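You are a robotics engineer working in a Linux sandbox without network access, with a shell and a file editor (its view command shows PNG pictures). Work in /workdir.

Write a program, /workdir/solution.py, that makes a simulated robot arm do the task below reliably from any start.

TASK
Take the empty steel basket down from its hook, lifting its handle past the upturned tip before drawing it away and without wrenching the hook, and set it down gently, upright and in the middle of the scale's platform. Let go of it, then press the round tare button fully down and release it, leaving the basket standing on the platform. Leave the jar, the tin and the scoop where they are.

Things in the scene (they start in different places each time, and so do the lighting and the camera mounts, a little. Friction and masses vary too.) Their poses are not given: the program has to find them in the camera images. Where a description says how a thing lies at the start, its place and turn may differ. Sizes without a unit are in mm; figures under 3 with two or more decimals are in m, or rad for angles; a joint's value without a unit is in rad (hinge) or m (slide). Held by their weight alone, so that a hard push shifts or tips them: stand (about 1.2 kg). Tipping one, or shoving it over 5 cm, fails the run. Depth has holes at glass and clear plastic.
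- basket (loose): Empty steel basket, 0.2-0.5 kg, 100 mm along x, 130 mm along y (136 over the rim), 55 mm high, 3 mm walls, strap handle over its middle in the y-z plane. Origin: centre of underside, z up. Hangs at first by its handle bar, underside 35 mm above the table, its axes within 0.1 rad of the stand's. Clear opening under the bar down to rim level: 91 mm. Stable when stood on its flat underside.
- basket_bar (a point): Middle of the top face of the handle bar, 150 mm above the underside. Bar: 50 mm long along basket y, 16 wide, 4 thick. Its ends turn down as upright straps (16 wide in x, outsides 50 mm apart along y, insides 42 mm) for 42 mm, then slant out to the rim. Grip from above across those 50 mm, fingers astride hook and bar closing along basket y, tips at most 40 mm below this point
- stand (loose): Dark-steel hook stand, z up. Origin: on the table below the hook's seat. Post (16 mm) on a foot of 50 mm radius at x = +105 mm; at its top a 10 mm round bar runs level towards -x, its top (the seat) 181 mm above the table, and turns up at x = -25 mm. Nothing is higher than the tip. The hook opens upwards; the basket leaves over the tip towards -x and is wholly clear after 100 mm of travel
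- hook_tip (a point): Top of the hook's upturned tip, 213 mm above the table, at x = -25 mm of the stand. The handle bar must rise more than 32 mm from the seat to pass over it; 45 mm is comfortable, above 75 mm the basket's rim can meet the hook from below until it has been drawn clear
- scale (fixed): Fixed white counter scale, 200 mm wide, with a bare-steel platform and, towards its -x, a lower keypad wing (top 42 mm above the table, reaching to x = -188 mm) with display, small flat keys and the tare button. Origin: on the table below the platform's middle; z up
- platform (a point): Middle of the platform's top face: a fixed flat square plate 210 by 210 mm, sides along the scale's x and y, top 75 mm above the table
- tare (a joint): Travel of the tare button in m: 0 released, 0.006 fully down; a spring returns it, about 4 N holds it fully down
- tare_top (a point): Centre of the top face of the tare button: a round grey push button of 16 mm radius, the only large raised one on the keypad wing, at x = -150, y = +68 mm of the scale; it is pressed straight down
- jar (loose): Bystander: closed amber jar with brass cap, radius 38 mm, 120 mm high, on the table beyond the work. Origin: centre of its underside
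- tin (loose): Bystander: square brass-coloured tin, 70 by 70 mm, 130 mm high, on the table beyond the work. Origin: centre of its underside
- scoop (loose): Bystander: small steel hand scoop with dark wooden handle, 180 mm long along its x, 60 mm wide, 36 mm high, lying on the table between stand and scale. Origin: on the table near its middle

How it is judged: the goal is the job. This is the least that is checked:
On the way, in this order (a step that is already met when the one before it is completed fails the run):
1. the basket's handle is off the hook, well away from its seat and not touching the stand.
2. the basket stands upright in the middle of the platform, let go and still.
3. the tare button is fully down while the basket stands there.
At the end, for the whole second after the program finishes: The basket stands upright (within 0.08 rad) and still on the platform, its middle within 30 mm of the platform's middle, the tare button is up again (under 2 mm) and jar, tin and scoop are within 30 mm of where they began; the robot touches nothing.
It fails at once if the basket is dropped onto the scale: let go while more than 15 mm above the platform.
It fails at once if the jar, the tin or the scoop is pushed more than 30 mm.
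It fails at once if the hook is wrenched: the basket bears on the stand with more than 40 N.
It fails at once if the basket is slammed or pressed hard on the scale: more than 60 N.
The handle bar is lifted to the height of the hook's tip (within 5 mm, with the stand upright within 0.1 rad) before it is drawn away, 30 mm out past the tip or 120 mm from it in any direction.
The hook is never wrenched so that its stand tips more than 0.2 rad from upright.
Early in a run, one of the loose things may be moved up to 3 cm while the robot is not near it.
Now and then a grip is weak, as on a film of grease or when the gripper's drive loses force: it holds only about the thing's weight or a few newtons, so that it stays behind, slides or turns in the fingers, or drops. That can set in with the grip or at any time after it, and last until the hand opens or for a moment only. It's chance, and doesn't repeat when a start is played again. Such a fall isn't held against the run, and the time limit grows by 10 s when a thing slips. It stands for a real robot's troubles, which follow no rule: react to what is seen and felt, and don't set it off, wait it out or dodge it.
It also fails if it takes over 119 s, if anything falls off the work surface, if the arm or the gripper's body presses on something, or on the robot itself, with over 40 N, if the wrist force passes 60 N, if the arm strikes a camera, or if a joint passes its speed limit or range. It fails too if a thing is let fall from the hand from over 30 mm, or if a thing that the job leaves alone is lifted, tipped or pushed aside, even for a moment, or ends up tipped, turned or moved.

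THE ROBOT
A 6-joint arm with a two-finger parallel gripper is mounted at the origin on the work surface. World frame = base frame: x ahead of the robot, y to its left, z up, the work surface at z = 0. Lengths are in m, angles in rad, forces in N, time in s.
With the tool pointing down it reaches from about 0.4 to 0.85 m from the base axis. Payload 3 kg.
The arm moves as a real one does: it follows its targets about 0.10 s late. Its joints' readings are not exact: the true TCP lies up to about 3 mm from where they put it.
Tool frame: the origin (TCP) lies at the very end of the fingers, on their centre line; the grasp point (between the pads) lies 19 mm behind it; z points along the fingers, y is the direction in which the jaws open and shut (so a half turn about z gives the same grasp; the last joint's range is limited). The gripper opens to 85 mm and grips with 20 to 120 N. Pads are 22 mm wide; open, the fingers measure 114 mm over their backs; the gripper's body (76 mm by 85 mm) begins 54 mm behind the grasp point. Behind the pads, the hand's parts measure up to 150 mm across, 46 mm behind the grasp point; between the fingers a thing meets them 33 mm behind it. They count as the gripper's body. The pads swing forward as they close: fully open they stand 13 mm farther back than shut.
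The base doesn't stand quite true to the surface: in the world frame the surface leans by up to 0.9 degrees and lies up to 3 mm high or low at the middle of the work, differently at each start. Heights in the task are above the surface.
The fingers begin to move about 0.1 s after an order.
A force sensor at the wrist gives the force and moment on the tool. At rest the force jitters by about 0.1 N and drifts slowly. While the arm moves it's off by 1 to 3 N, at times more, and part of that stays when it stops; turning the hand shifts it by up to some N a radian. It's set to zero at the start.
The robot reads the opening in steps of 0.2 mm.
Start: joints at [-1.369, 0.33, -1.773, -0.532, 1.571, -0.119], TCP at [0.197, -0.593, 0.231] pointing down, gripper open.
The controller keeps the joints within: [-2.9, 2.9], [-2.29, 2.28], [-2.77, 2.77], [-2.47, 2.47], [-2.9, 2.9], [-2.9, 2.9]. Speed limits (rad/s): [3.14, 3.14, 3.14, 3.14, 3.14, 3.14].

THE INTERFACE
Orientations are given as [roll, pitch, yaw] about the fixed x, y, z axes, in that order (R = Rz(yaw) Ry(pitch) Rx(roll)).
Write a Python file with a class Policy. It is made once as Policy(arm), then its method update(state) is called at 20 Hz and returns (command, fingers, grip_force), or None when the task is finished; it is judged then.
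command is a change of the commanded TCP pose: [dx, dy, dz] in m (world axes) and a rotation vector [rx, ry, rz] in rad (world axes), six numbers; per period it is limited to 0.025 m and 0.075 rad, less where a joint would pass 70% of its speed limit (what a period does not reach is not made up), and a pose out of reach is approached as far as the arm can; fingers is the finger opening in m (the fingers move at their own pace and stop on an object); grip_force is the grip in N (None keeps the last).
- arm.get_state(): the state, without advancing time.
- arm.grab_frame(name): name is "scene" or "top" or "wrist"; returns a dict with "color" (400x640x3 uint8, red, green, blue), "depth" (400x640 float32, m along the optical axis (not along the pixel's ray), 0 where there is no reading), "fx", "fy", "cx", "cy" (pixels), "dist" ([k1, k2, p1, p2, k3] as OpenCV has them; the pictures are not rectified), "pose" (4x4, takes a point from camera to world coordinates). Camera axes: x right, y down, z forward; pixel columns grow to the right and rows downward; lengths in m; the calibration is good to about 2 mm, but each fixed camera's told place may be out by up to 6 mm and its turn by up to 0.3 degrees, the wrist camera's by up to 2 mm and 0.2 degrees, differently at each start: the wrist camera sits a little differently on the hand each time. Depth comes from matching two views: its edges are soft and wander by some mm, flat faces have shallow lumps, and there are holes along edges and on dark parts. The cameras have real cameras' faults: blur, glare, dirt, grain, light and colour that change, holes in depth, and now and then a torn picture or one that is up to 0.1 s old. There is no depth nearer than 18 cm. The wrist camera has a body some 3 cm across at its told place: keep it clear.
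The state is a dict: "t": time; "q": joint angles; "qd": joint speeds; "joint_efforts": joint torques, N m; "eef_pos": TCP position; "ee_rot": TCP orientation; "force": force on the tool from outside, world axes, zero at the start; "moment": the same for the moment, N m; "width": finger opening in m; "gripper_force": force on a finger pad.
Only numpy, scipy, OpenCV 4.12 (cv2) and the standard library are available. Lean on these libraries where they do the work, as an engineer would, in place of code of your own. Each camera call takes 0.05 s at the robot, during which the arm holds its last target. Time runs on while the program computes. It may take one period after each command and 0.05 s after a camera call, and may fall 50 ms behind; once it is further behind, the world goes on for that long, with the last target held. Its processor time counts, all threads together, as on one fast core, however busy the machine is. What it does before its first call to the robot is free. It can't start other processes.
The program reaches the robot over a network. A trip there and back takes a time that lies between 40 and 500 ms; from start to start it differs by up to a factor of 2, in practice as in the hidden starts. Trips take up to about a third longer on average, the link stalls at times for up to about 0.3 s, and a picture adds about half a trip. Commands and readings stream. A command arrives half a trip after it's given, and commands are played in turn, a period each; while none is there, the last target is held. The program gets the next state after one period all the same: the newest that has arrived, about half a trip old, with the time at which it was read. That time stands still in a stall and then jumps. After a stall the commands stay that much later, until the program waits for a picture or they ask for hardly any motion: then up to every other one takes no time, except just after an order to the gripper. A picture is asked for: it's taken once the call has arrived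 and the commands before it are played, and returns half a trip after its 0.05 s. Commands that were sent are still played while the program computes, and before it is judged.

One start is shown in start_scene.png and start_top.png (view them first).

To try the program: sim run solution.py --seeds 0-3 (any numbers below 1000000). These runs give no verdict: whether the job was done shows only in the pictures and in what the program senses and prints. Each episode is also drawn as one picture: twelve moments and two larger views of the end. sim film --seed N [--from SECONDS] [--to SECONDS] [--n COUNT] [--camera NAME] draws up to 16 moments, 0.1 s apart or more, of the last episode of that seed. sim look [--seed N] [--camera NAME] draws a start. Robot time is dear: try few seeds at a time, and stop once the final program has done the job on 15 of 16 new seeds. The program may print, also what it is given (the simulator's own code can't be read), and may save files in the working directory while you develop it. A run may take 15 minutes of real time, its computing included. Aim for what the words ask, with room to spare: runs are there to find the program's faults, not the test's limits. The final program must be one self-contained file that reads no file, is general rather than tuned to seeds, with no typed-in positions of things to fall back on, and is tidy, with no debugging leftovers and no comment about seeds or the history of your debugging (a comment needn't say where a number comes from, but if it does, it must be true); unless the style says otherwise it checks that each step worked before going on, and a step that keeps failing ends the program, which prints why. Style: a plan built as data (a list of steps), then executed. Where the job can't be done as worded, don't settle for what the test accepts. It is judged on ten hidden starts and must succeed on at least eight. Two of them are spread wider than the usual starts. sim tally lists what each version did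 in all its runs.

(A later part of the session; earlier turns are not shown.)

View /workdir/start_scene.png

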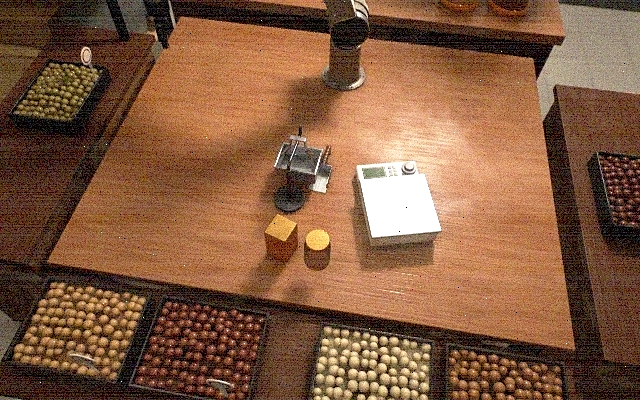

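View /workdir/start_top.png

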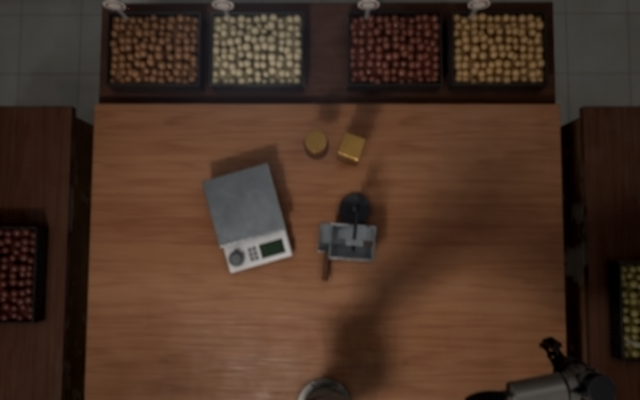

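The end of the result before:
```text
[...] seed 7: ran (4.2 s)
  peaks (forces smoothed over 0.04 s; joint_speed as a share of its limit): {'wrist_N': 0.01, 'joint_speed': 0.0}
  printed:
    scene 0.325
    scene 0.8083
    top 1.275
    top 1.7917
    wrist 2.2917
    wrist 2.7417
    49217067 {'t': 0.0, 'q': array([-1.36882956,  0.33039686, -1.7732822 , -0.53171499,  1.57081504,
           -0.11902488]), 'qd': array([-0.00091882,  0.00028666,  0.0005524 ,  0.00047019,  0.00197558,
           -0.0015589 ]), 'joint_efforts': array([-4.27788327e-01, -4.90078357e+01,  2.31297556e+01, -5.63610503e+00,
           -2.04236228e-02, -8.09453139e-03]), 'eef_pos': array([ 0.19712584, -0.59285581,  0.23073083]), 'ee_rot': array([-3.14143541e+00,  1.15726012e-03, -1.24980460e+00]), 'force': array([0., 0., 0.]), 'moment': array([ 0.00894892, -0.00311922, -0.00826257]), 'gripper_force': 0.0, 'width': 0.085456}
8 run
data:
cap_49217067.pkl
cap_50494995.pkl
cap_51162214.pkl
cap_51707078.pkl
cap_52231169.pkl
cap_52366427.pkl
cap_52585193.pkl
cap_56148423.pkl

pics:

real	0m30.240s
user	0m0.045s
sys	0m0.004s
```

```bash
cd /workdir; cd data; i=0; for t in 52366427 52585193 51162214 50494995 52231169 51707078 56148423 49217067; do mv cap_$t.pkl s$i.pkl; i=$((i+1)); done; cd ..
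cat > u.py <<'E'
import numpy as np, cv2, pickle
from scipy.spatial.transform import Rotation as R
np.set_printoptions(precision=4,suppress=True,linewidth=150)
def cloud(f):
    h,w=f['depth'].shape
    K=np.array([[f['fx'],0,f['cx']],[0,f['fy'],f['cy']],[0,0,1]])
    uv=np.stack(np.meshgrid(np.arange(w),np.arange(h)),-1).astype(np.float32).reshape(-1,1,2)
    r=cv2.undistortPoints(uv,K,np.array(f['dist'])).reshape(h,w,2)
    p=np.dstack([r,np.ones((h,w))])*f['depth'][...,None]
    T=np.array(f['pose'])
    return p@T[:3,:3].T+T[:3,3], f['depth']>0
def hm(f,x0=.25,x1=1.0,y0=-.5,y1=.5,res=.002,zm=.25):
    P,v=cloud(f);P=P[v];P=P[np.argsort(P[:,2])]
    H=np.zeros((int((x1-x0)/res),int((y1-y0)/res),3),np.uint8)
    i=((x1-P[:,0])/res).astype(int);j=((y1-P[:,1])/res).astype(int)
    k=(i>=0)&(i<H.shape[0])&(j>=0)&(j<H.shape[1])
    c=cv2.applyColorMap(np.clip((P[k,2]+.01)/zm*255,0,255).astype(np.uint8),cv2.COLORMAP_TURBO)[:,0]
    H[i[k],j[k]]=c
    return H
def zi(f,zm=.25):
    P,v=cloud(f)
    c=cv2.applyColorMap(np.clip((P[...,2]+.01)/zm*255,0,255).astype(np.uint8),cv2.COLORMAP_TURBO);c[~v]=0
    return c
E
cat > a.py <<'E'
from u import *
d=pickle.load(open('data/s0.pkl','rb'))
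for n in ('scene','top','wrist'):
    f=d[n][0];print(n,{k:v for k,v in f.items() if k not in('color','depth')})
st=d['st'];T=np.eye(4);T[:3,:3]=R.from_euler('xyz',st['ee_rot']).as_matrix();T[:3,3]=st['eef_pos']
print(np.linalg.inv(T)@d['wrist'][0]['pose'])
cv2.imwrite('pics/a.png',np.vstack([np.hstack([d[n][0]['color'][...,::-1],zi(d[n][0])]) for n in ('scene','top','wrist')]))
ims=[]
for i in range(8):
    d=pickle.load(open(f'data/s{i}.pkl','rb'))
    ims.append(np.hstack([d['top'][0]['color'][80:380,140:500,::-1],zi(d['top'][0])[80:380,140:500]]))
cv2.imwrite('pics/b.png',np.vstack([np.hstack(ims[i:i+2]) for i in range(0,8,2)]))
E
python3 a.py
```

View /workdir/pics/a.png

View /workdir/pics/b.png

```text
scene {'fx': 493.69, 'fy': 493.69, 'cx': 316.42, 'cy': 177.2, 'dist': array([0., 0., 0., 0., 0.]), 'pose': array([[-0.1217,  0.8158, -0.5654,  1.4546],
       [ 0.9925,  0.1083, -0.0573,  0.0919],
       [ 0.0145, -0.5681, -0.8228,  1.3592],
       [ 0.    ,  0.    ,  0.    ,  1.    ]])}
top {'fx': 535.39, 'fy': 535.39, 'cx': 319.5, 'cy': 199.5, 'dist': array([0., 0., 0., 0., 0.]), 'pose': array([[-0.0074, -0.9974,  0.071 ,  0.5237],
       [-0.9999,  0.0078,  0.0066, -0.0204],
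       [-0.0072, -0.071 , -0.9975,  1.6717],
       [ 0.    ,  0.    ,  0.    ,  1.    ]])}
wrist {'fx': 392.58, 'fy': 391.55, 'cx': 317.41, 'cy': 202.84, 'dist': array([-0.0511,  0.0548, -0.    ,  0.0004, -0.0177]), 'pose': array([[-0.9489, -0.3013, -0.094 ,  0.2242],
       [-0.3157,  0.9069,  0.2792, -0.6635],
       [ 0.0011,  0.2946, -0.9556,  0.3734],
       [ 0.    ,  0.    ,  0.    ,  1.    ]])}
[[ 0.0003 -0.956  -0.2935  0.0754]
 [ 1.     -0.0001  0.0013 -0.0035]
 [-0.0013 -0.2935  0.956  -0.1428]
 [ 0.      0.      0.      1.    ]]
```

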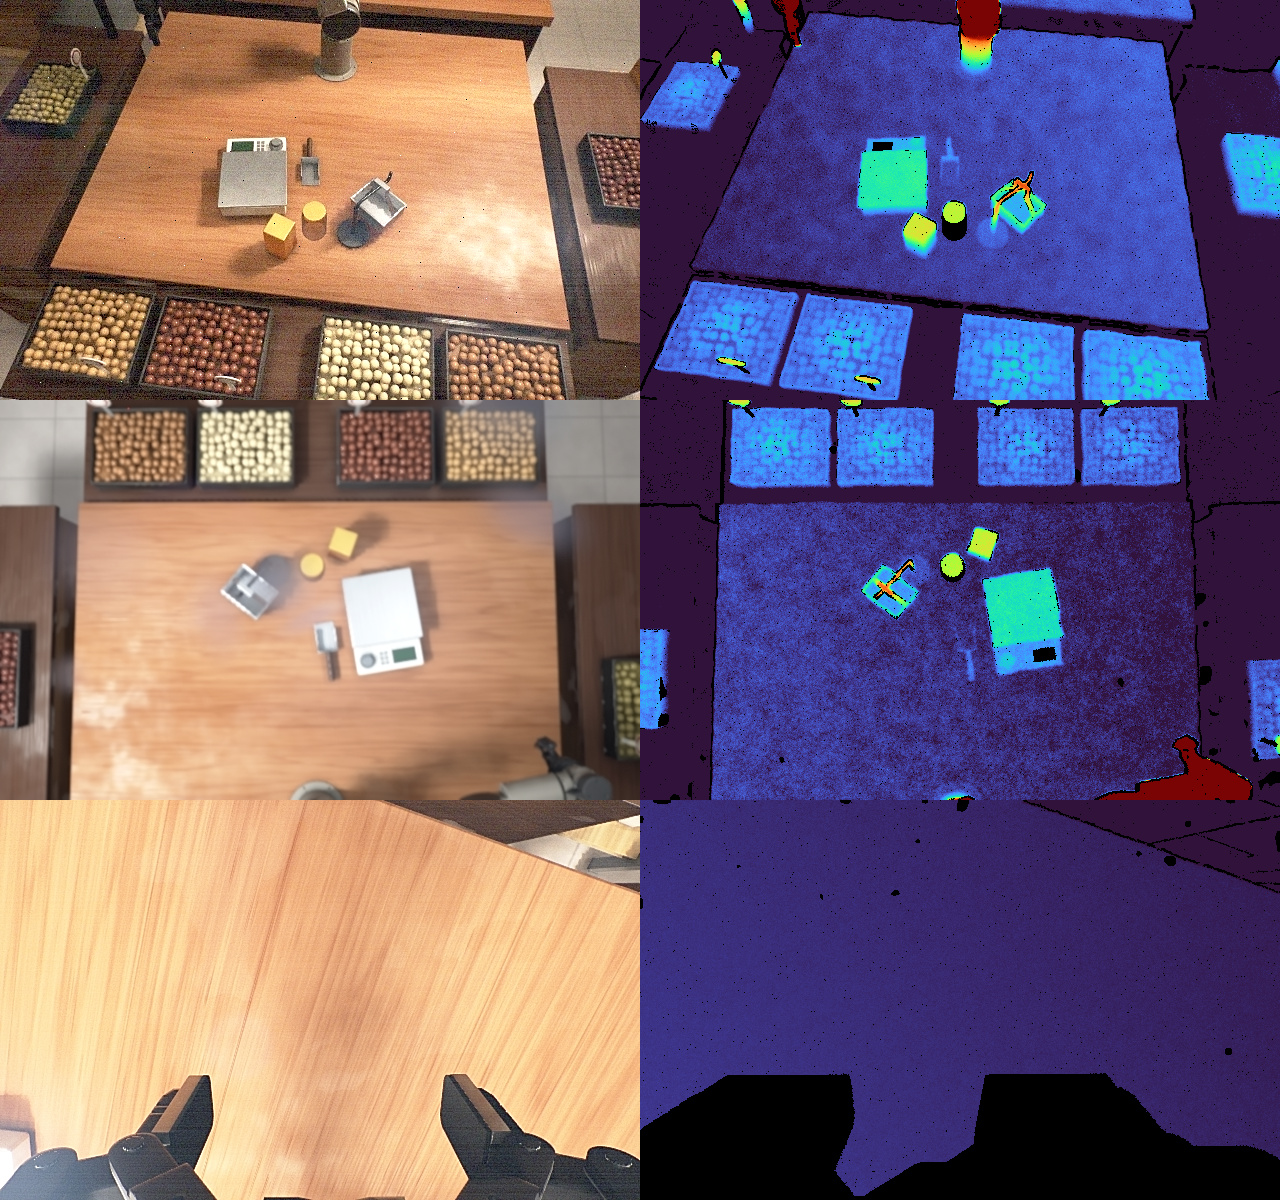

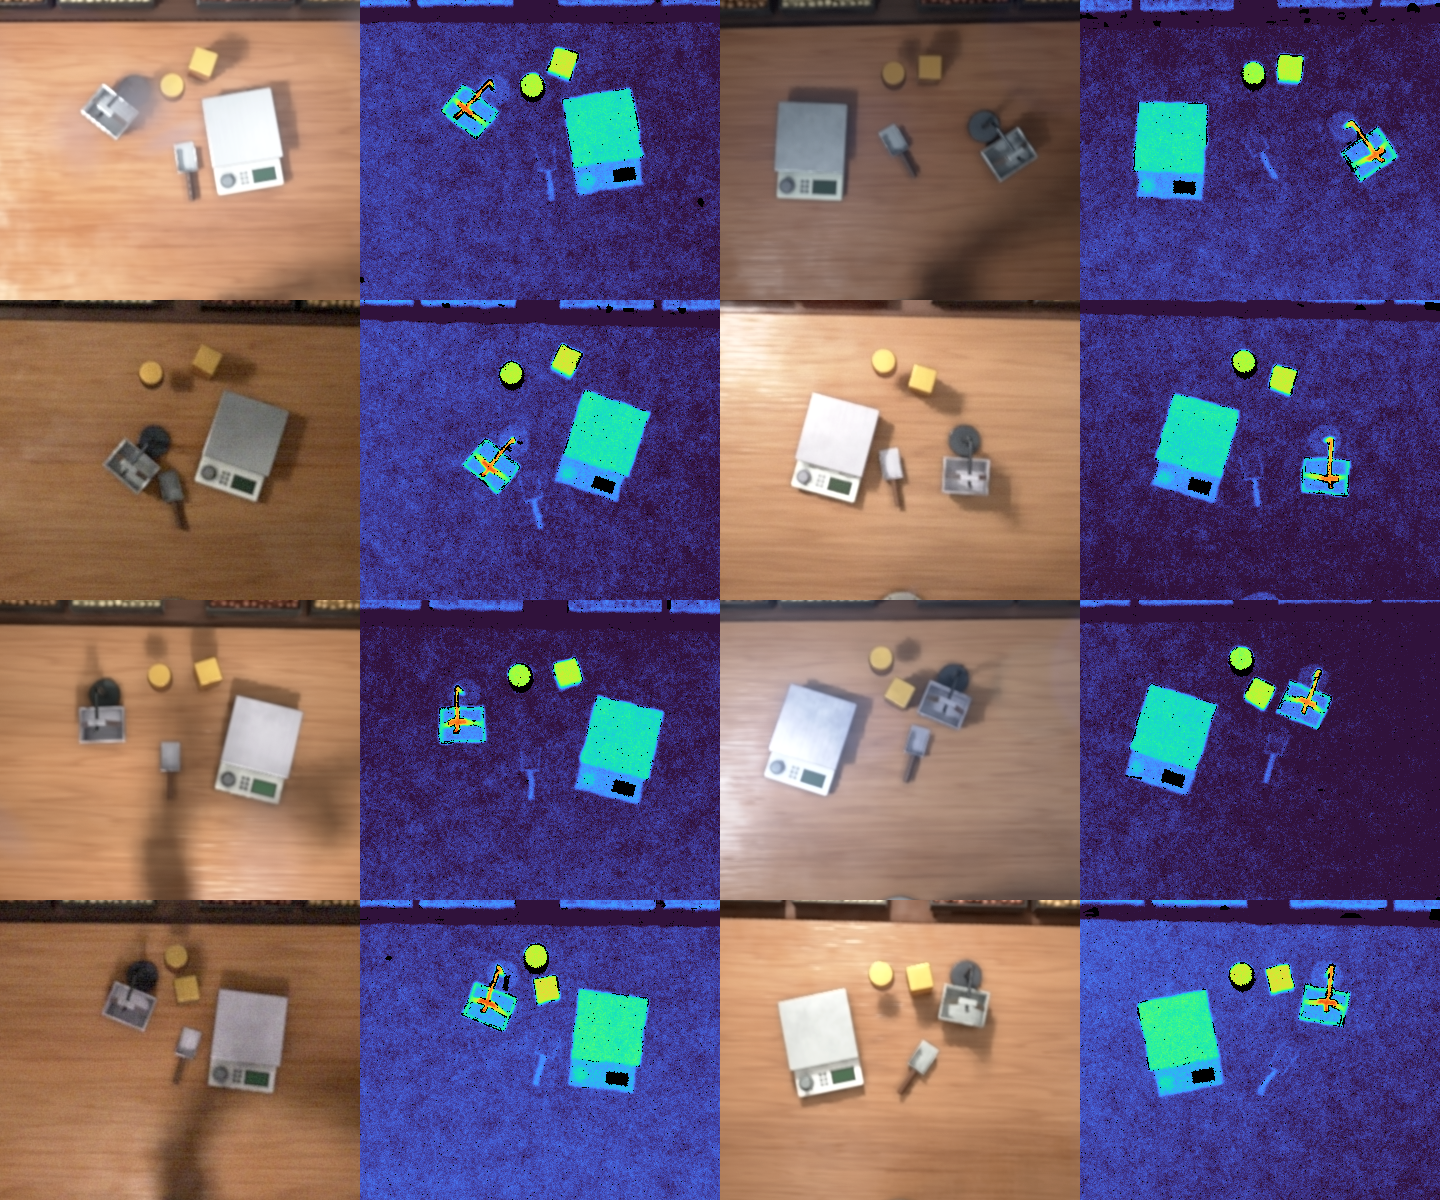

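```bash
cd /workdir; cat > cap2.py <<'E'
import numpy as np, pickle, cv2
from scipy.spatial.transform import Rotation as R
from scipy import ndimage as ni
def cloud(f):
    h,w=f['depth'].shape
    K=np.array([[f['fx'],0,f['cx']],[0,f['fy'],f['cy']],[0,0,1]])
    uv=np.stack(np.meshgrid(np.arange(w),np.arange(h)),-1).astype(np.float32).reshape(-1,1,2)
    r=cv2.undistortPoints(uv,K,np.array(f['dist'])).reshape(h,w,2)
    p=np.dstack([r,np.ones((h,w))])*f['depth'][...,None]
    T=np.array(f['pose'])
    return p@T[:3,:3].T+T[:3,3], f['depth']>0
def coarse(f):
    P,v=cloud(f); v&=(P[...,0]>.3)&(P[...,0]<.95)&(abs(P[...,1])<.48)
    t=P[v&(abs(P[...,2])<.02)];c=np.linalg.lstsq(np.c_[t[:,:2],np.ones(len(t))],t[:,2],rcond=None)[0]
    h=P[...,2]-P[...,:2]@c[:2]-c[2]
    m=ni.binary_opening(ni.binary_closing(v&(abs(h-.075)<.014)),iterations=4)
    l,n=ni.label(m);k=np.argmax(np.bincount(l.ravel())[1:])+1
    (cx,cy),wh,a=cv2.minAreaRect(P[(l==k)&v][:,:2].astype(np.float32))
    a=(np.radians(a)+np.pi/4)%(np.pi/2)-np.pi/4
    hi=P[v&(h>.16)&(h<.23)][:,:2]
    mid=P[v&(h>.025)&(h<.05)][:,:2];c0=np.median(hi,0);mid=mid[np.linalg.norm(mid-c0,axis=1)<.085]
    b=mid.mean(0); far=hi[np.linalg.norm(hi-b,axis=1)>.06].mean(0)-b
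    return (cx,cy,a),(b[0],b[1],np.arctan2(far[1],far[0])),c
def down(y): return R.from_euler('xyz',[np.pi,0,y])
class Policy:
    def __init__(s, arm):
        s.arm=arm;s.g=None;s.w=.085;s.f=40;s.log=[]
    def move(s,p,r,v=.3):
        p0,r0=s.p.copy(),s.r;p=np.array(p);rv=(r*r0.inv()).as_rotvec()
        n=int(max(np.linalg.norm(p-p0)/v,np.linalg.norm(rv)/.9,.3)*1.5*20)
        for i in range(1,n+1):
            u=i/n;u=u*u*(3-2*u);q=p0+u*(p-p0);rr=R.from_rotvec(u*rv)*r0
            d=np.r_[q-s.p,(rr*s.r.inv()).as_rotvec()];s.p,s.r=q,rr
            yield d
    def wait(s,t):
        for i in range(int(t*20)): yield np.zeros(6)
    def snap(s,k):
        yield from s.wait(.6)
        s.d[k]=s.arm.grab_frame('wrist');s.d[k]['st']=st=s.arm.get_state()
        print(k,round(st['t'],2),np.round(1000*(st['eef_pos']-s.p),1),st['force'].round(2),st['width'],st['gripper_force'],st['q'].round(2))
    def run(s):
        s.d=d={}
        d['top']=s.arm.grab_frame('top');d['scene']=s.arm.grab_frame('scene')
        sc,b,c=coarse(d['top']);print(np.round(sc,3),np.round(b,3),c)
        yield from s.move(s.p+[0,0,.1],s.r)
        ex=np.array([np.cos(sc[2]),np.sin(sc[2]),0]);ey=np.cross([0,0,1],ex)
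        yield from s.move(np.array([sc[0],sc[1],.36])-.04*ex,down(sc[2]))
        yield from s.snap('scale')
        yield from s.move([b[0],b[1],.30],down(b[2]))
        yield from s.snap('b1')
        yield from s.move([b[0],b[1],.26],down(b[2]))
        yield from s.snap('b2')
        d['scene2']=s.arm.grab_frame('scene')
        yield from s.move([b[0],b[1],.30],down(b[2]))
        t=np.array([sc[0],sc[1],.30])-.15*ex+.068*ey
        s.w=0
        yield from s.move(t,down(sc[2]))
        t[2]=.13
        yield from s.move(t,down(sc[2]))
        yield from s.snap('btn')
        d['log']=s.log
        pickle.dump(d,open('/workdir/data/w_%08d.pkl'%(int(abs(d['top']['pose'][0,3])*1e8)%10**8),'wb'))
    def update(s, st):
        s.st=st
        if s.g is None: s.p=np.array(st['eef_pos']);s.r=R.from_euler('xyz',st['ee_rot']);s.g=s.run()
        s.log.append((st,s.p.copy()))
        c=next(s.g,None)
        return None if c is None else (c,s.w,s.f)
E
time sim run cap2.py --seeds 0-5;  cd data; i=0; for t in 52366427 52585193 51162214 50494995 52231169 51707078; do mv w_$t.pkl w$i.pkl; i=$((i+1)); done; cd ..
cat > a.py <<'E'
from u import *
for i in (0,5):
    d=pickle.load(open(f'data/w{i}.pkl','rb'))
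    cv2.imwrite(f'pics/a{i}.png',np.vstack([np.hstack([d[n]['color'][...,::-1],zi(d[n],.1 if n in('btn','scale') else .25)]) for n in ('scale','b1','b2','btn')]))
E
python3 a.py; ls pics
```

View /workdir/pics/a0.png

View /workdir/pics/a5.png

```text
seed 0: ran (17.26 s)
  peaks (forces smoothed over 0.04 s; joint_speed as a share of its limit): {'wrist_N': 1.78, 'joint_speed': 0.39}
  printed:
    [ 0.614 -0.198  0.166] [ 0.665  0.196 -0.702] [-0.00085115  0.00918503  0.0004651 ]
    scale 5.58 [-0.  -0.3  0.5] [-1.63 -0.81 -0.23] 0.085064 0.0 [-0.46  0.17 -1.54 -0.14  1.57 -0.63]
    b1 8.88 [-0.1 -0.1  0.5] [-0.89 -0.19 -0.12] 0.085064 0.0 [ 0.18  0.43 -1.38 -0.25  1.57  0.88]
    b2 10.59 [ 0.1 -0.3  0.6] [-0.59  0.03  0.31] 0.085064 0.0 [ 0.18  0.47 -1.47 -0.36  1.57  0.88]
    btn 15.76 [ 0.1 -0.1  0.6] [-1.34 -0.85  0.05] 0.0 0.0 [-0.49  0.23 -2.38 -1.04  1.57 -0.65]
seed 1: ran (21.92 s)
  peaks (forces smoothed over 0.04 s; joint_speed as a share of its limit): {'wrist_N': 1.93, 'joint_speed': 0.32}
  printed:
    [ 0.584  0.276 -0.051] [ 0.521 -0.317  0.545] [-0.01550705  0.00293031  0.00648948]
    scale 7.62 [ 0.1 -0.   0.6] [ 0.66  1.25 -0.02] 0.085064 0.0 [ 0.35  0.17 -1.54 -0.14  1.57  0.4 ]
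    b1 11.92 [ 0.1 -0.3  0.6] [ 0.05  1.39 -0.11] 0.085064 0.0 [-0.67  0.21 -1.69 -0.33  1.57 -1.21]
    b2 13.73 [ 0.3 -0.1  0.6] [0.27 1.48 0.24] 0.085064 0.0 [-0.67  0.25 -1.77 -0.46  1.57 -1.21]
    btn 20.43 [ 0.2 -0.1  0.7] [ 0.51  1.01 -0.25] 0.0 0.0 [ 0.54  0.39 -2.12 -0.94  1.57  0.6 ]
seed 2: ran (15.67 s)
  peaks (forces smoothed over 0.04 s; joint_speed as a share of its limit): {'wrist_N': 2.03, 'joint_speed': 0.38}
  printed:
    [ 0.599 -0.214 -0.326] [ 0.499  0.132 -0.7  ] [ 0.00345228  0.0101604  -0.00089936]
    scale 5.36 [-0.  -0.2  0.6] [0.19 0.08 0.18] 0.085064 0.0 [-0.47  0.13 -1.59 -0.15  1.57 -0.14]
    b1 8.28 [-0.1  0.   0.6] [ 0.03 -0.23 -0.01] 0.085064 0.0 [ 0.11 -0.05 -1.97 -0.36  1.57  0.81]
    b2 9.93 [ 0.  -0.3  0.6] [-0.01 -0.13 -0.02] 0.085064 0.0 [ 0.11  0.01 -2.06 -0.5   1.57  0.81]
    btn 14.19 [-0.1 -0.5  0.6] [ 0.24  0.26 -0.06] 0.0 0.0 [-0.36  0.25 -2.35 -1.03  1.57 -0.03]
seed 3: ran (19.14 s)
  peaks (forces smoothed over 0.04 s; joint_speed as a share of its limit): {'wrist_N': 1.82, 'joint_speed': 0.34}
  printed:
    [ 0.564  0.205 -0.248] [ 0.45  -0.186 -0.036] [ 0.01072737  0.00152528 -0.00864926]
    scale 7.07 [-0.1 -0.3  0.6] [-0.32 -0.19  0.07] 0.085064 0.0 [ 0.26  0.05 -1.68 -0.16  1.57  0.5 ]
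    b1 10.36 [-0.4 -0.5  0.4] [-0.33 -0.2  -0.13] 0.085064 0.0 [-0.55 -0.13 -2.05 -0.35  1.57 -0.51]
    b2 12.03 [ 0.1 -0.1  0.6] [-0.4  -0.09 -0.62] 0.085064 0.0 [-0.55 -0.08 -2.14 -0.49  1.57 -0.51]
    btn 17.66 [ 0.1 -0.3  0.7] [-0.21  0.05 -0.17] 0.0 0.0 [ 0.48  0.33 -2.21 -0.97  1.57  0.72]
seed 4: ran (16.64 s)
  peaks (forces smoothed over 0.04 s; joint_speed as a share of its limit): {'wrist_N': 1.76, 'joint_speed': 0.39}
  printed:
    [ 0.591 -0.236 -0.238] [0.619 0.249 0.063] [-1.04453106e-02  6.03905920e-05  2.04608110e-03]
    scale 5.03 [ 0.1 -0.2  0.6] [ 0.7  -0.19 -0.02] 0.085064 0.0 [-0.51  0.14 -1.58 -0.15  1.57 -0.28]
    b1 8.56 [0.1 0.1 0.7] [ 1.09  0.11 -0.13] 0.085064 0.0 [ 0.27  0.36 -1.49 -0.28  1.57  0.21]
    b2 10.18 [0.1 0.  0.5] [ 1.1  -0.35  0.34] 0.085064 0.0 [ 0.27  0.4  -1.57 -0.4   1.57  0.21]
    btn 15.17 [ 0.  -0.3  0.6] [ 0.81 -0.36  0.18] 0.0 0.0 [-0.44  0.23 -2.38 -1.04  1.57 -0.2 ]
seed 5: ran (19.71 s)
  peaks (forces smoothed over 0.04 s; joint_speed as a share of its limit): {'wrist_N': 1.96, 'joint_speed': 0.29}
  printed:
    [ 0.608  0.256 -0.329] [ 0.665 -0.139 -0.429] [-0.00289567  0.01234691 -0.00601206]
    scale 7.47 [ 0.  -0.3  0.6] [-0.13 -0.77 -0.03] 0.085064 0.0 [ 0.32  0.23 -1.47 -0.13  1.57  0.65]
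    b1 10.82 [-0.  -0.7  0.7] [ 0.08 -0.36 -0.21] 0.085064 0.0 [-0.32  0.4  -1.44 -0.27  1.57  0.11]
    b2 12.49 [-0.  -0.4  0.5] [-0.29 -0.49  0.08] 0.085064 0.0 [-0.32  0.43 -1.52 -0.38  1.57  0.11]
    btn 18.23 [ 0.  -0.2  0.8] [-0.21 -0.58 -0.15] 0.0 0.0 [ 0.53  0.48 -1.94 -0.86  1.57  0.85]
seed 0 drawn, picture: /workdir/pics/film_14_0.png
seed 1 drawn, picture: /workdir/pics/film_14_1.png
seed 2 drawn, picture: /workdir/pics/film_14_2.png
seed 3 drawn, picture: /workdir/pics/film_14_3.png
seed 4 drawn, picture: /workdir/pics/film_14_4.png
seed 5 drawn, picture: /workdir/pics/film_14_5.png
6 run
a.png
a0.png
a5.png
b.png
film_14_0.png
film_14_1.png
film_14_2.png
film_14_3.png
film_14_4.png
film_14_5.png

real	1m8.394s
user	0m0.054s
sys	0m0.019s
```

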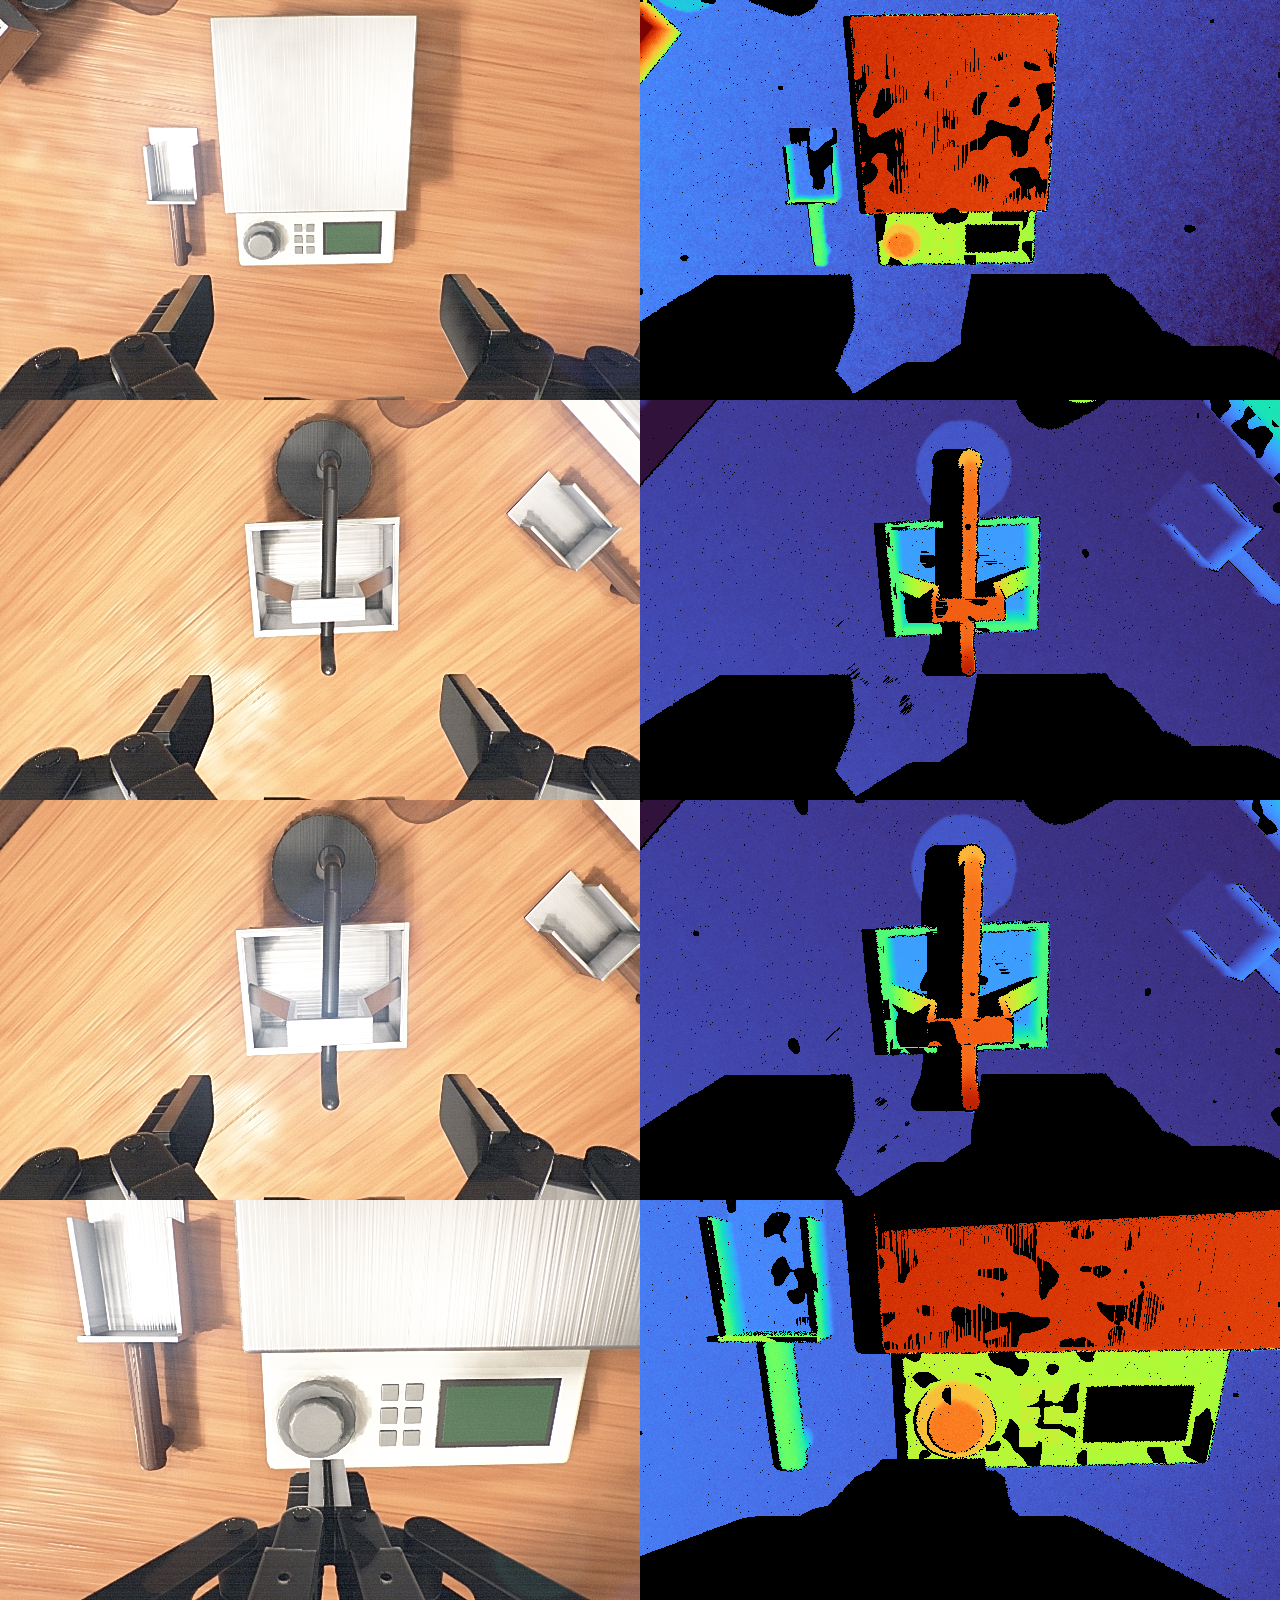

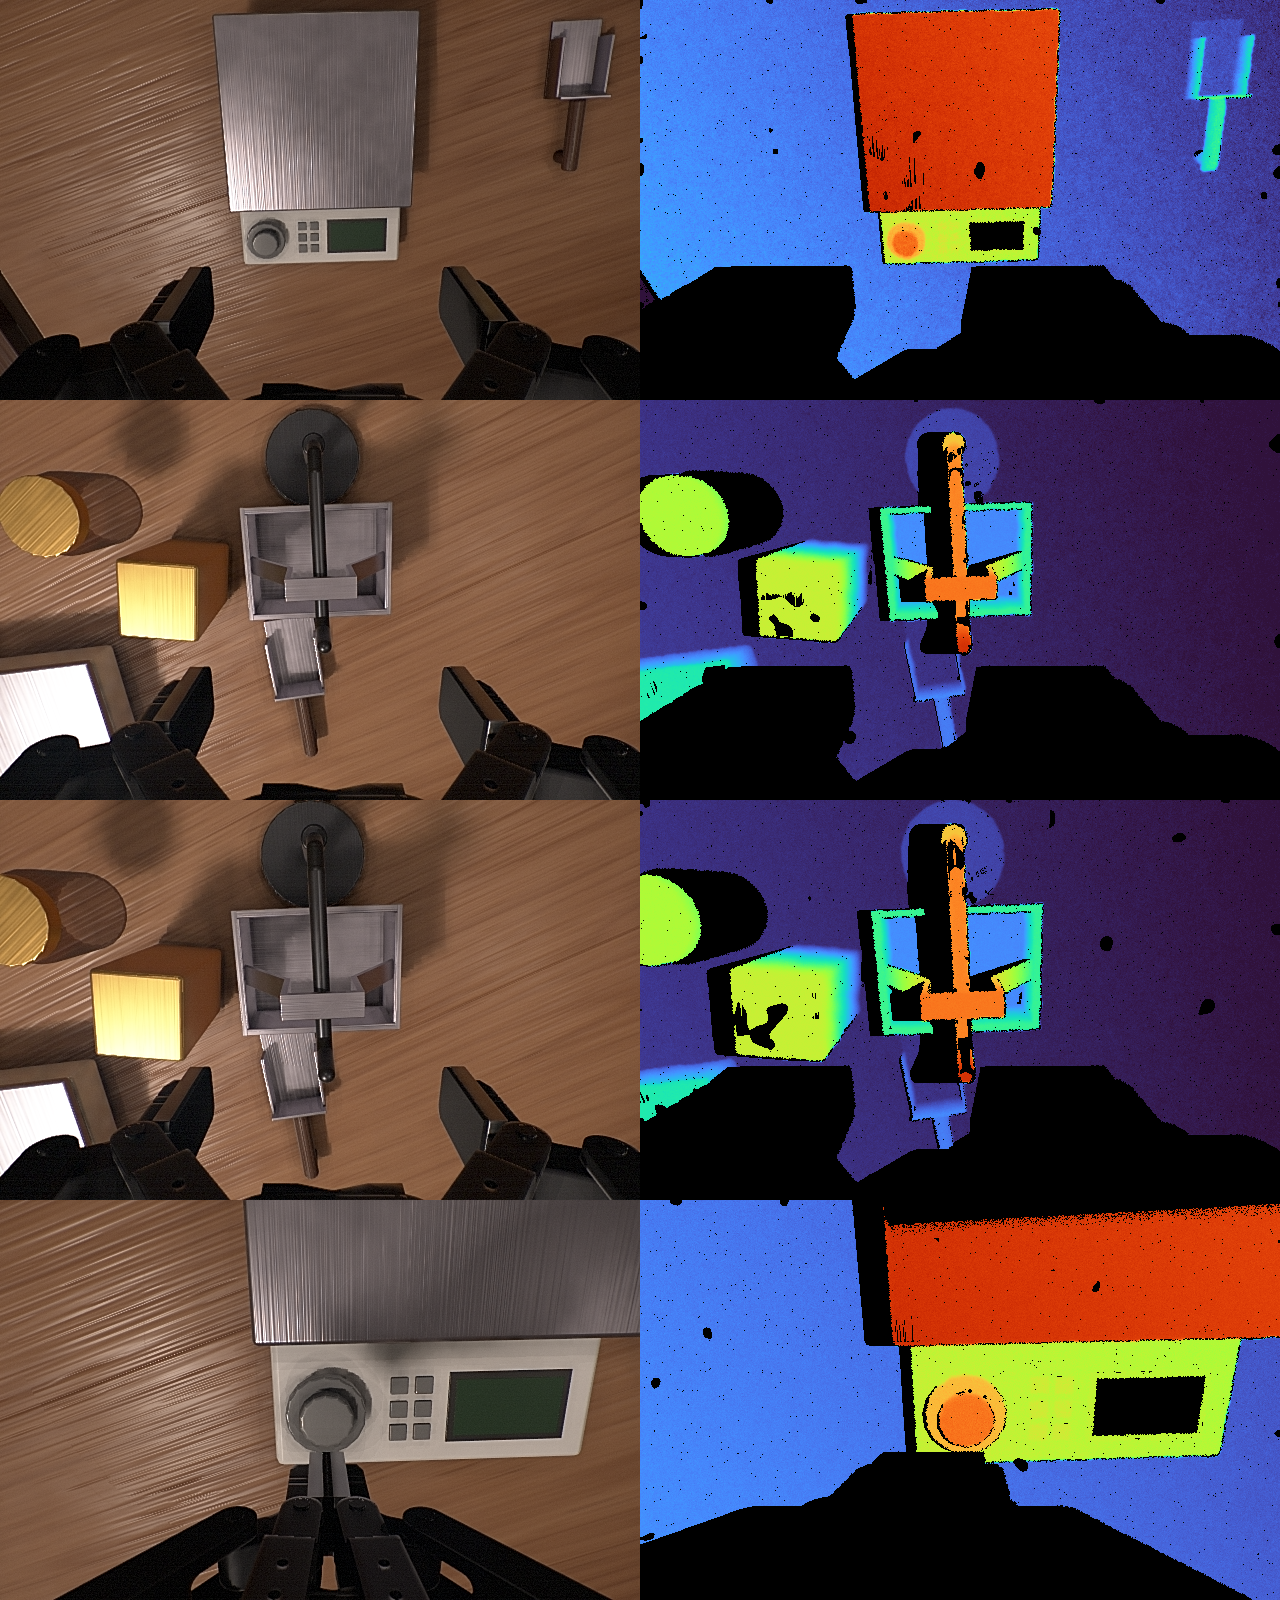

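```bash
cd /workdir; cat > a.py <<'E'
from u import *
def plot(a,b,c,ar,br,s=3000):
    im=np.zeros((int((br[1]-br[0])*s+.5),int((ar[1]-ar[0])*s+.5),3),np.uint8)
    for g in np.arange(-.3,.3,.01):
        col=(70,70,70) if abs(round(g*100))%5==0 else (30,30,30)
        cv2.line(im,(int((g-ar[0])*s),0),(int((g-ar[0])*s),9999),col);cv2.line(im,(0,int((br[1]-g)*s)),(9999,int((br[1]-g)*s)),col)
    i=((br[1]-b)*s).astype(int);j=((a-ar[0])*s).astype(int);k=(i>=0)&(j>=0)&(i<im.shape[0])&(j<im.shape[1])
    im[i[k],j[k]]=cv2.applyColorMap((np.clip(c[k],0,1)*255).astype(np.uint8),cv2.COLORMAP_TURBO)[:,0];return im
rows=[]
for i in (1,4):
    d=pickle.load(open(f'data/w{i}.pkl','rb'));f=d['b2'];P,v=cloud(f);P=P[v];st=f['st']
    t=P[abs(P[:,2])<.008];c=np.linalg.lstsq(np.c_[t[:,:2],np.ones(len(t))],t[:,2],rcond=None)[0];print(c)
    P[:,2]-=P[:,:2]@c[:2]+c[2];P[:,:2]-=st['eef_pos'][:2];P=R.from_euler('z',-st['ee_rot'][2]).apply(P)
    P=P[(abs(P[:,1])<.08)&(P[:,2]>.004)]
    rows.append(np.hstack([plot(P[:,0],P[:,2],P[:,1]/.16+.5,(-.07,.16),(0,.22)),plot(P[:,1],P[:,2],P[:,0]/.16+.5,(-.08,.08),(0,.22)),plot(P[:,1],P[:,0],P[:,2]/.22,(-.08,.08),(-.07,.15))]))
r=[]
for i in range(6):
    d=pickle.load(open(f'data/w{i}.pkl','rb'));f=d['btn'];P,v=cloud(f);P=P[v];st=f['st']
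    P[:,:2]-=st['eef_pos'][:2];P=R.from_euler('z',-st['ee_rot'][2]).apply(P);P=P[abs(P[:,1])<.01]
    r.append(plot(P[:,0],P[:,2],P[:,1]*0+.5,(-.04,.0517),(0.0,.09)))
rows.append(np.hstack(r)[:,:1650])
cv2.imwrite('pics/a.png',np.vstack(rows))
E
python3 a.py
```

View /workdir/pics/a.png

View /workdir/pics/film_14_5.png

```text
[-0.0085  0.0031  0.0072]
[-0.0119  0.0034  0.0064]
```

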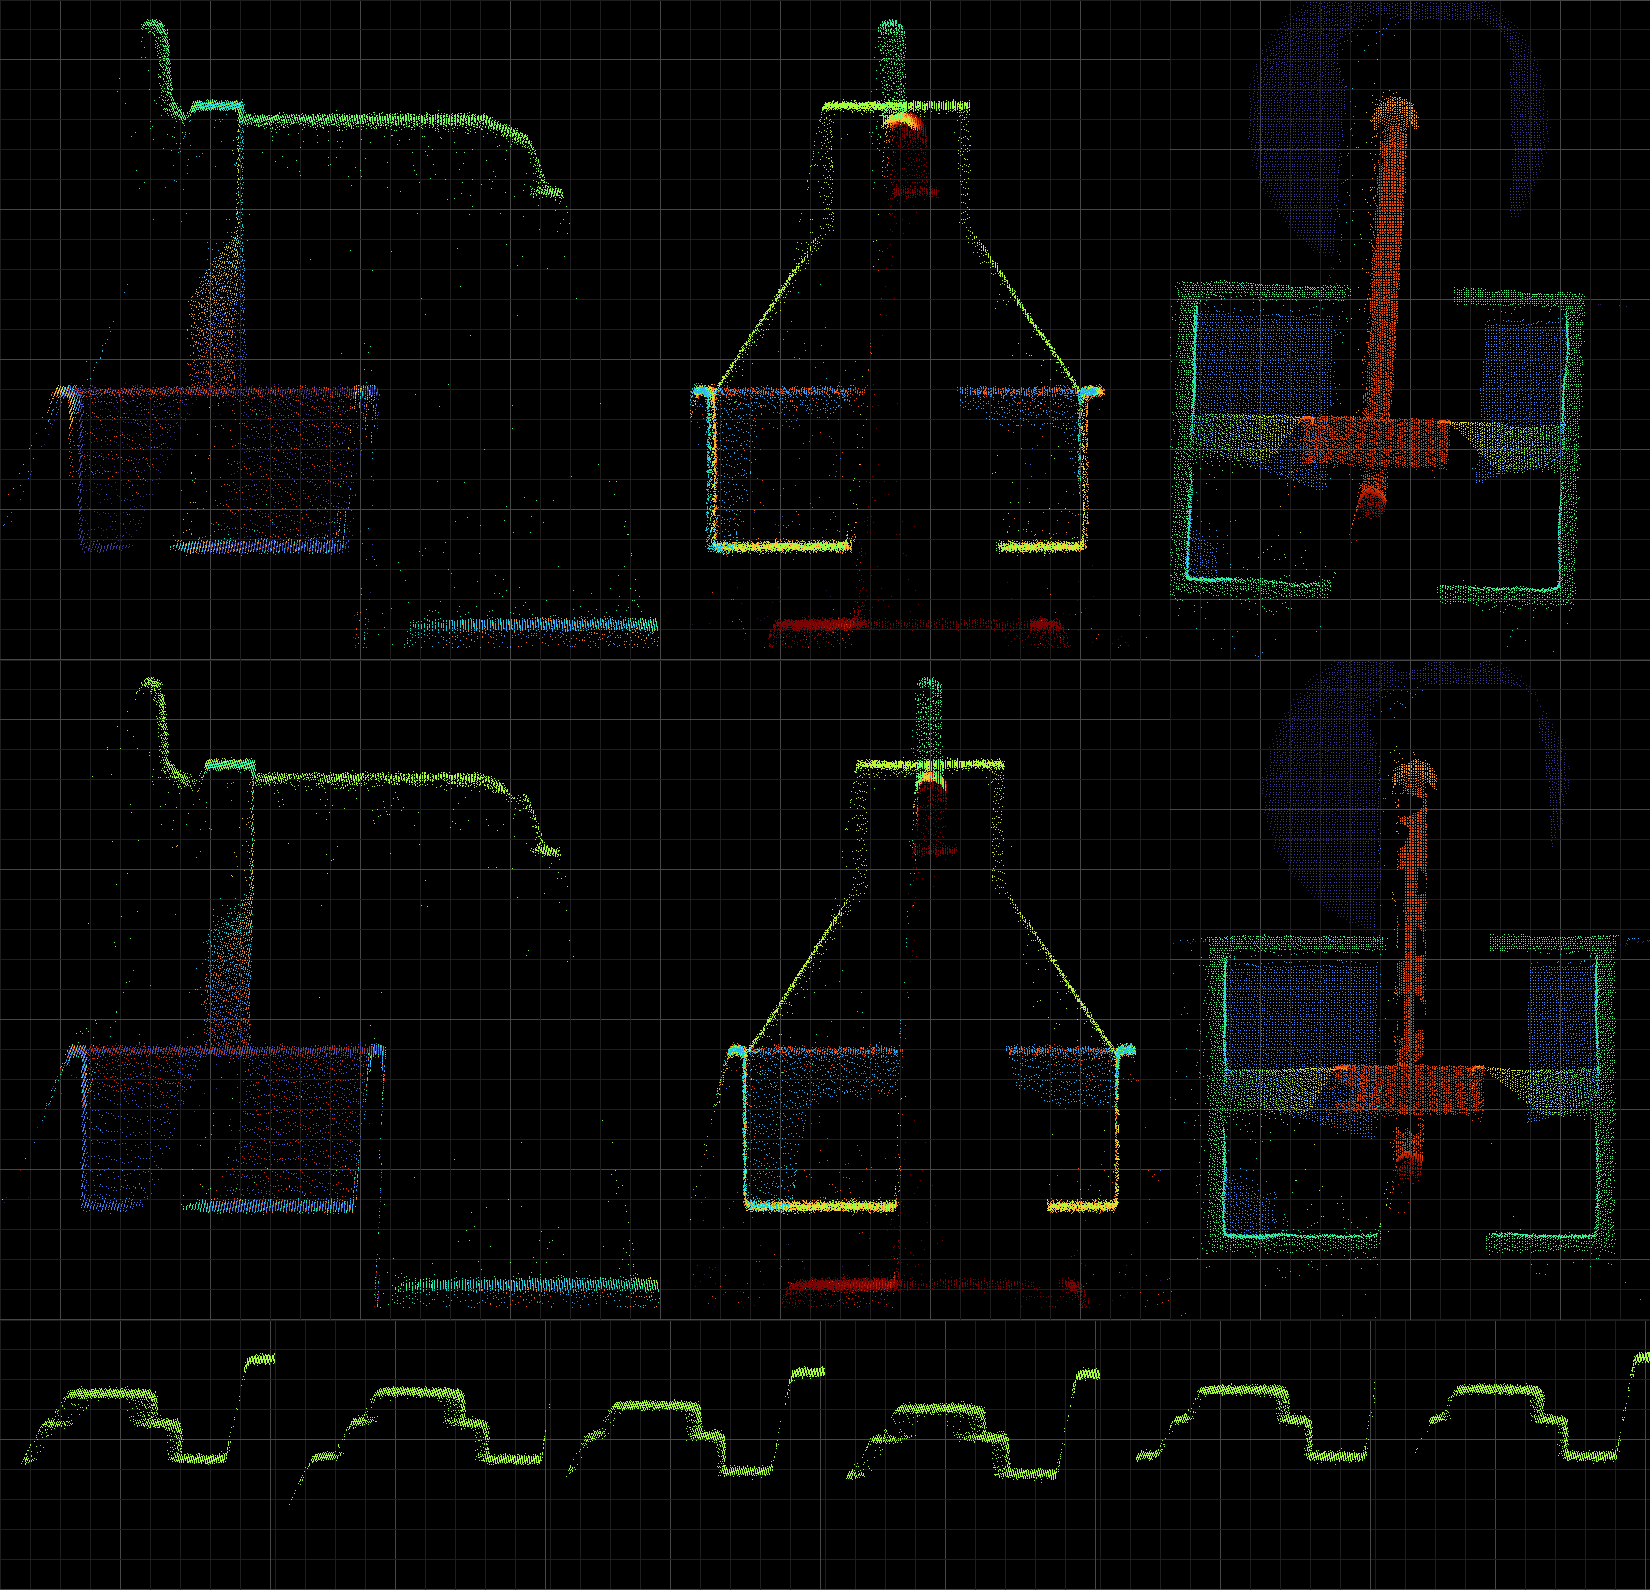

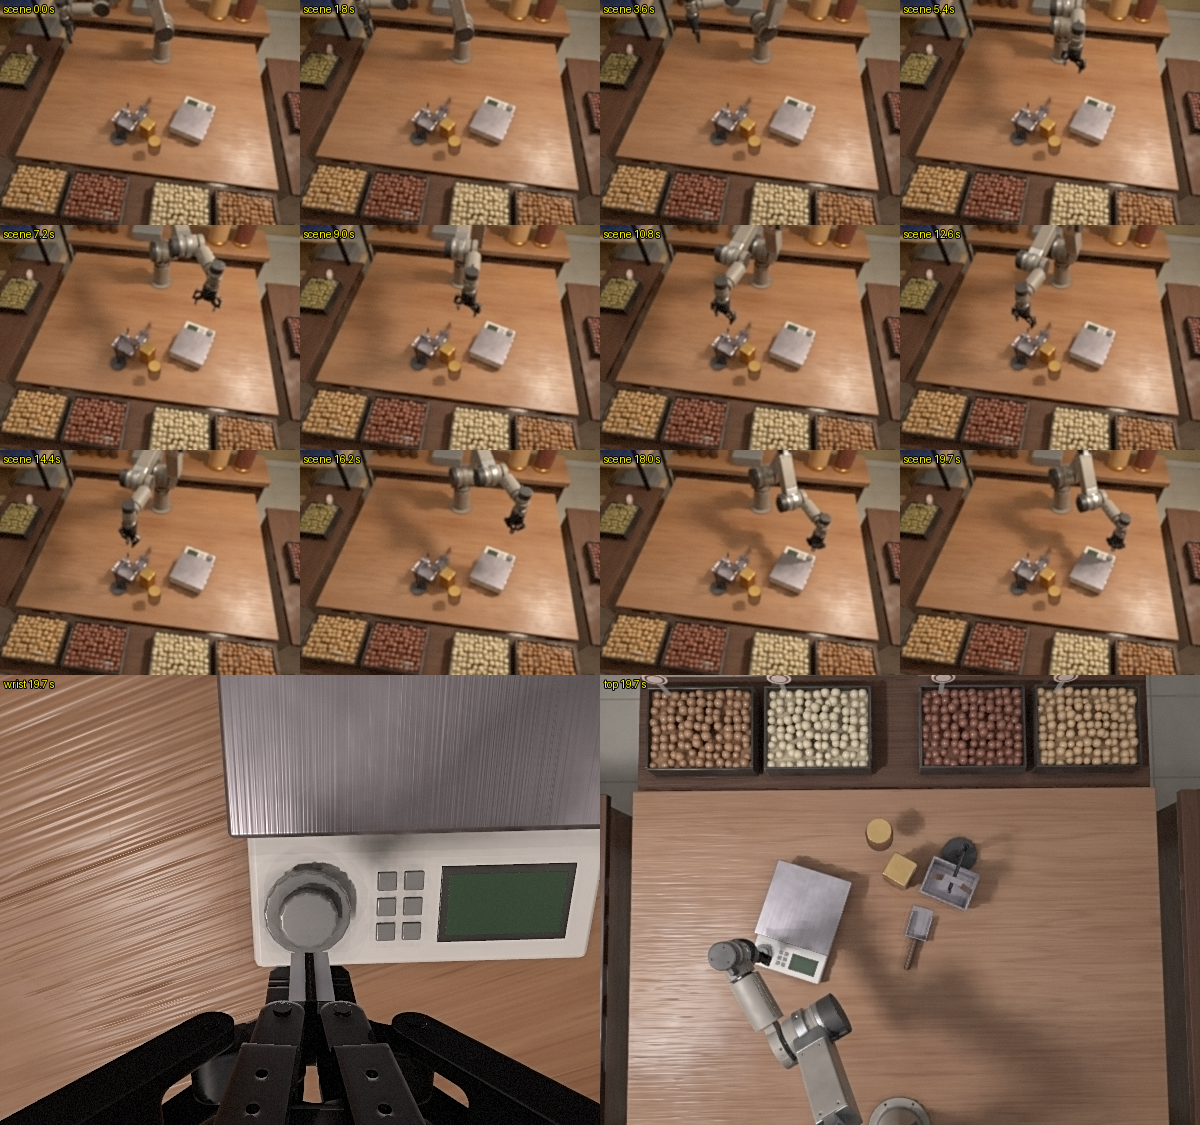

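```bash
cd /workdir; cat > a.py <<'E'
from u import *
Q=[];P=[]
for i in range(6):
    for st,p in pickle.load(open(f'data/w{i}.pkl','rb'))['log']: Q.append(st['q']);P.append(st['eef_pos'])
Q=np.array(Q);P=np.array(P)
r=P[:,0]*np.cos(Q[:,0])+P[:,1]*np.sin(Q[:,0]);l=-P[:,0]*np.sin(Q[:,0])+P[:,1]*np.cos(Q[:,0]);print(l.mean(),l.std())
a=Q[:,1];b=Q[:,1]-Q[:,2]
A=np.c_[np.sin(a),np.cos(a),np.sin(b),np.cos(b),np.ones(len(a))]
for y in (r,P[:,2]):
    c=np.linalg.lstsq(A,y,rcond=None)[0];print(c,(A@c-y).std())
for st,p in pickle.load(open(f'data/w1.pkl','rb'))['log'][-34:]: print(round(st['t'],3),p[2].round(4),st['eef_pos'],st['force'],abs(st['qd']).max().round(3))
E
python3 a.py
```

```text
0.07416111123968708 0.0001909557300768432
[ 0.3601 -0.0049  0.3094  0.002   0.2429] 0.0008524580584622454
[-0.0019  0.3568 -0.0056  0.3169  0.0598] 0.0008734823401400608
18.058 0.3 [0.4452 0.2581 0.3   ] [0.983  1.5508 0.0077] 0.568
18.083 0.3 [0.4446 0.2631 0.3   ] [ 0.9828  1.1951 -0.1328] 0.556
18.125 0.3 [0.4436 0.2714 0.3001] [0.5046 0.9702 0.3776] 0.543
18.175 0.3 [0.4423 0.2811 0.3001] [0.6293 1.2251 0.3122] 0.516
18.25 0.3 [0.4406 0.2947 0.3002] [0.8117 1.3891 0.6234] 0.466
18.292 0.2983 [0.4398 0.3017 0.3002] [ 0.6826  1.3446 -0.377 ] 0.436
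18.325 0.2935 [0.4391 0.307  0.3003] [0.7051 1.4886 0.16  ] 0.411
18.375 0.286 [0.4383 0.3145 0.3004] [0.7308 0.9255 0.2381] 0.377
18.45 0.2762 [0.4371 0.3245 0.3005] [-0.0589  1.5025  0.1745] 0.32
18.5 0.2645 [0.4365 0.3303 0.3007] [-0.2443  1.3647  0.4655] 0.286
18.542 0.2514 [0.4363 0.3349 0.3009] [-0.2187  1.065   0.5816] 0.256
18.592 0.2373 [0.4363 0.3397 0.3011] [ 0.1714  1.8258 -0.2297] 0.214
18.667 0.2225 [0.4366 0.3452 0.3011] [0.8424 0.9767 0.0767] 0.151
18.708 0.2075 [0.4366 0.3476 0.301 ] [0.5503 0.7308 0.0183] 0.116
18.75 0.1927 [0.4367 0.3494 0.3009] [0.489  1.0793 0.3082] 0.079
18.8 0.1786 [0.4368 0.3507 0.3008] [0.6908 1.2719 0.3751] 0.042
18.867 0.1655 [0.4369 0.3513 0.2995] [-0.0918  0.5261 -0.3996] 0.127
18.917 0.1538 [0.4387 0.3525 0.2989] [0.8606 1.0026 2.5714] 0.368
18.967 0.144 [0.4395 0.3529 0.2939] [0.4589 1.2298 1.4392] 0.491
19.017 0.1365 [0.4396 0.353  0.2852] [0.0889 0.9982 1.099 ] 0.636
19.017 0.1317 [0.4396 0.353  0.2852] [0.0889 0.9982 1.099 ] 0.636
19.033 0.13 [0.4396 0.353  0.2818] [-0.0858  1.1203  1.0351] 0.684
19.083 0.13 [0.4397 0.3531 0.2705] [0.7979 0.53   0.3726] 0.805
19.217 0.13 [0.44   0.3532 0.234 ] [0.6617 0.8401 0.6558] 0.997
19.242 0.13 [0.4401 0.3532 0.2266] [1.2737 0.8669 0.3041] 1.013
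19.292 0.13 [0.4401 0.3533 0.2117] [ 0.92    1.0681 -0.885 ] 1.014
19.367 0.13 [0.4402 0.3533 0.1898] [ 0.607   0.3224 -0.3198] 0.968
19.417 0.13 [0.4402 0.3533 0.1762] [ 0.4819  1.0875 -0.1967] 0.895
19.433 0.13 [0.4402 0.3533 0.172 ] [ 0.5973  0.9982 -0.3993] 0.869
19.475 0.13 [0.4401 0.3533 0.1619] [ 0.1967  0.5978 -0.6591] 0.775
19.525 0.13 [0.4401 0.3533 0.1516] [ 0.3486  0.4918 -0.9815] 0.64
19.608 0.13 [0.44   0.3532 0.1392] [ 0.099   0.965  -1.0702] 0.347
19.65 0.13 [0.4399 0.3532 0.1359] [ 0.011   1.0509 -0.6393] 0.199
19.7 0.13 [0.4396 0.353  0.1338] [-0.1428  0.6347 -0.1398] 0.074
```

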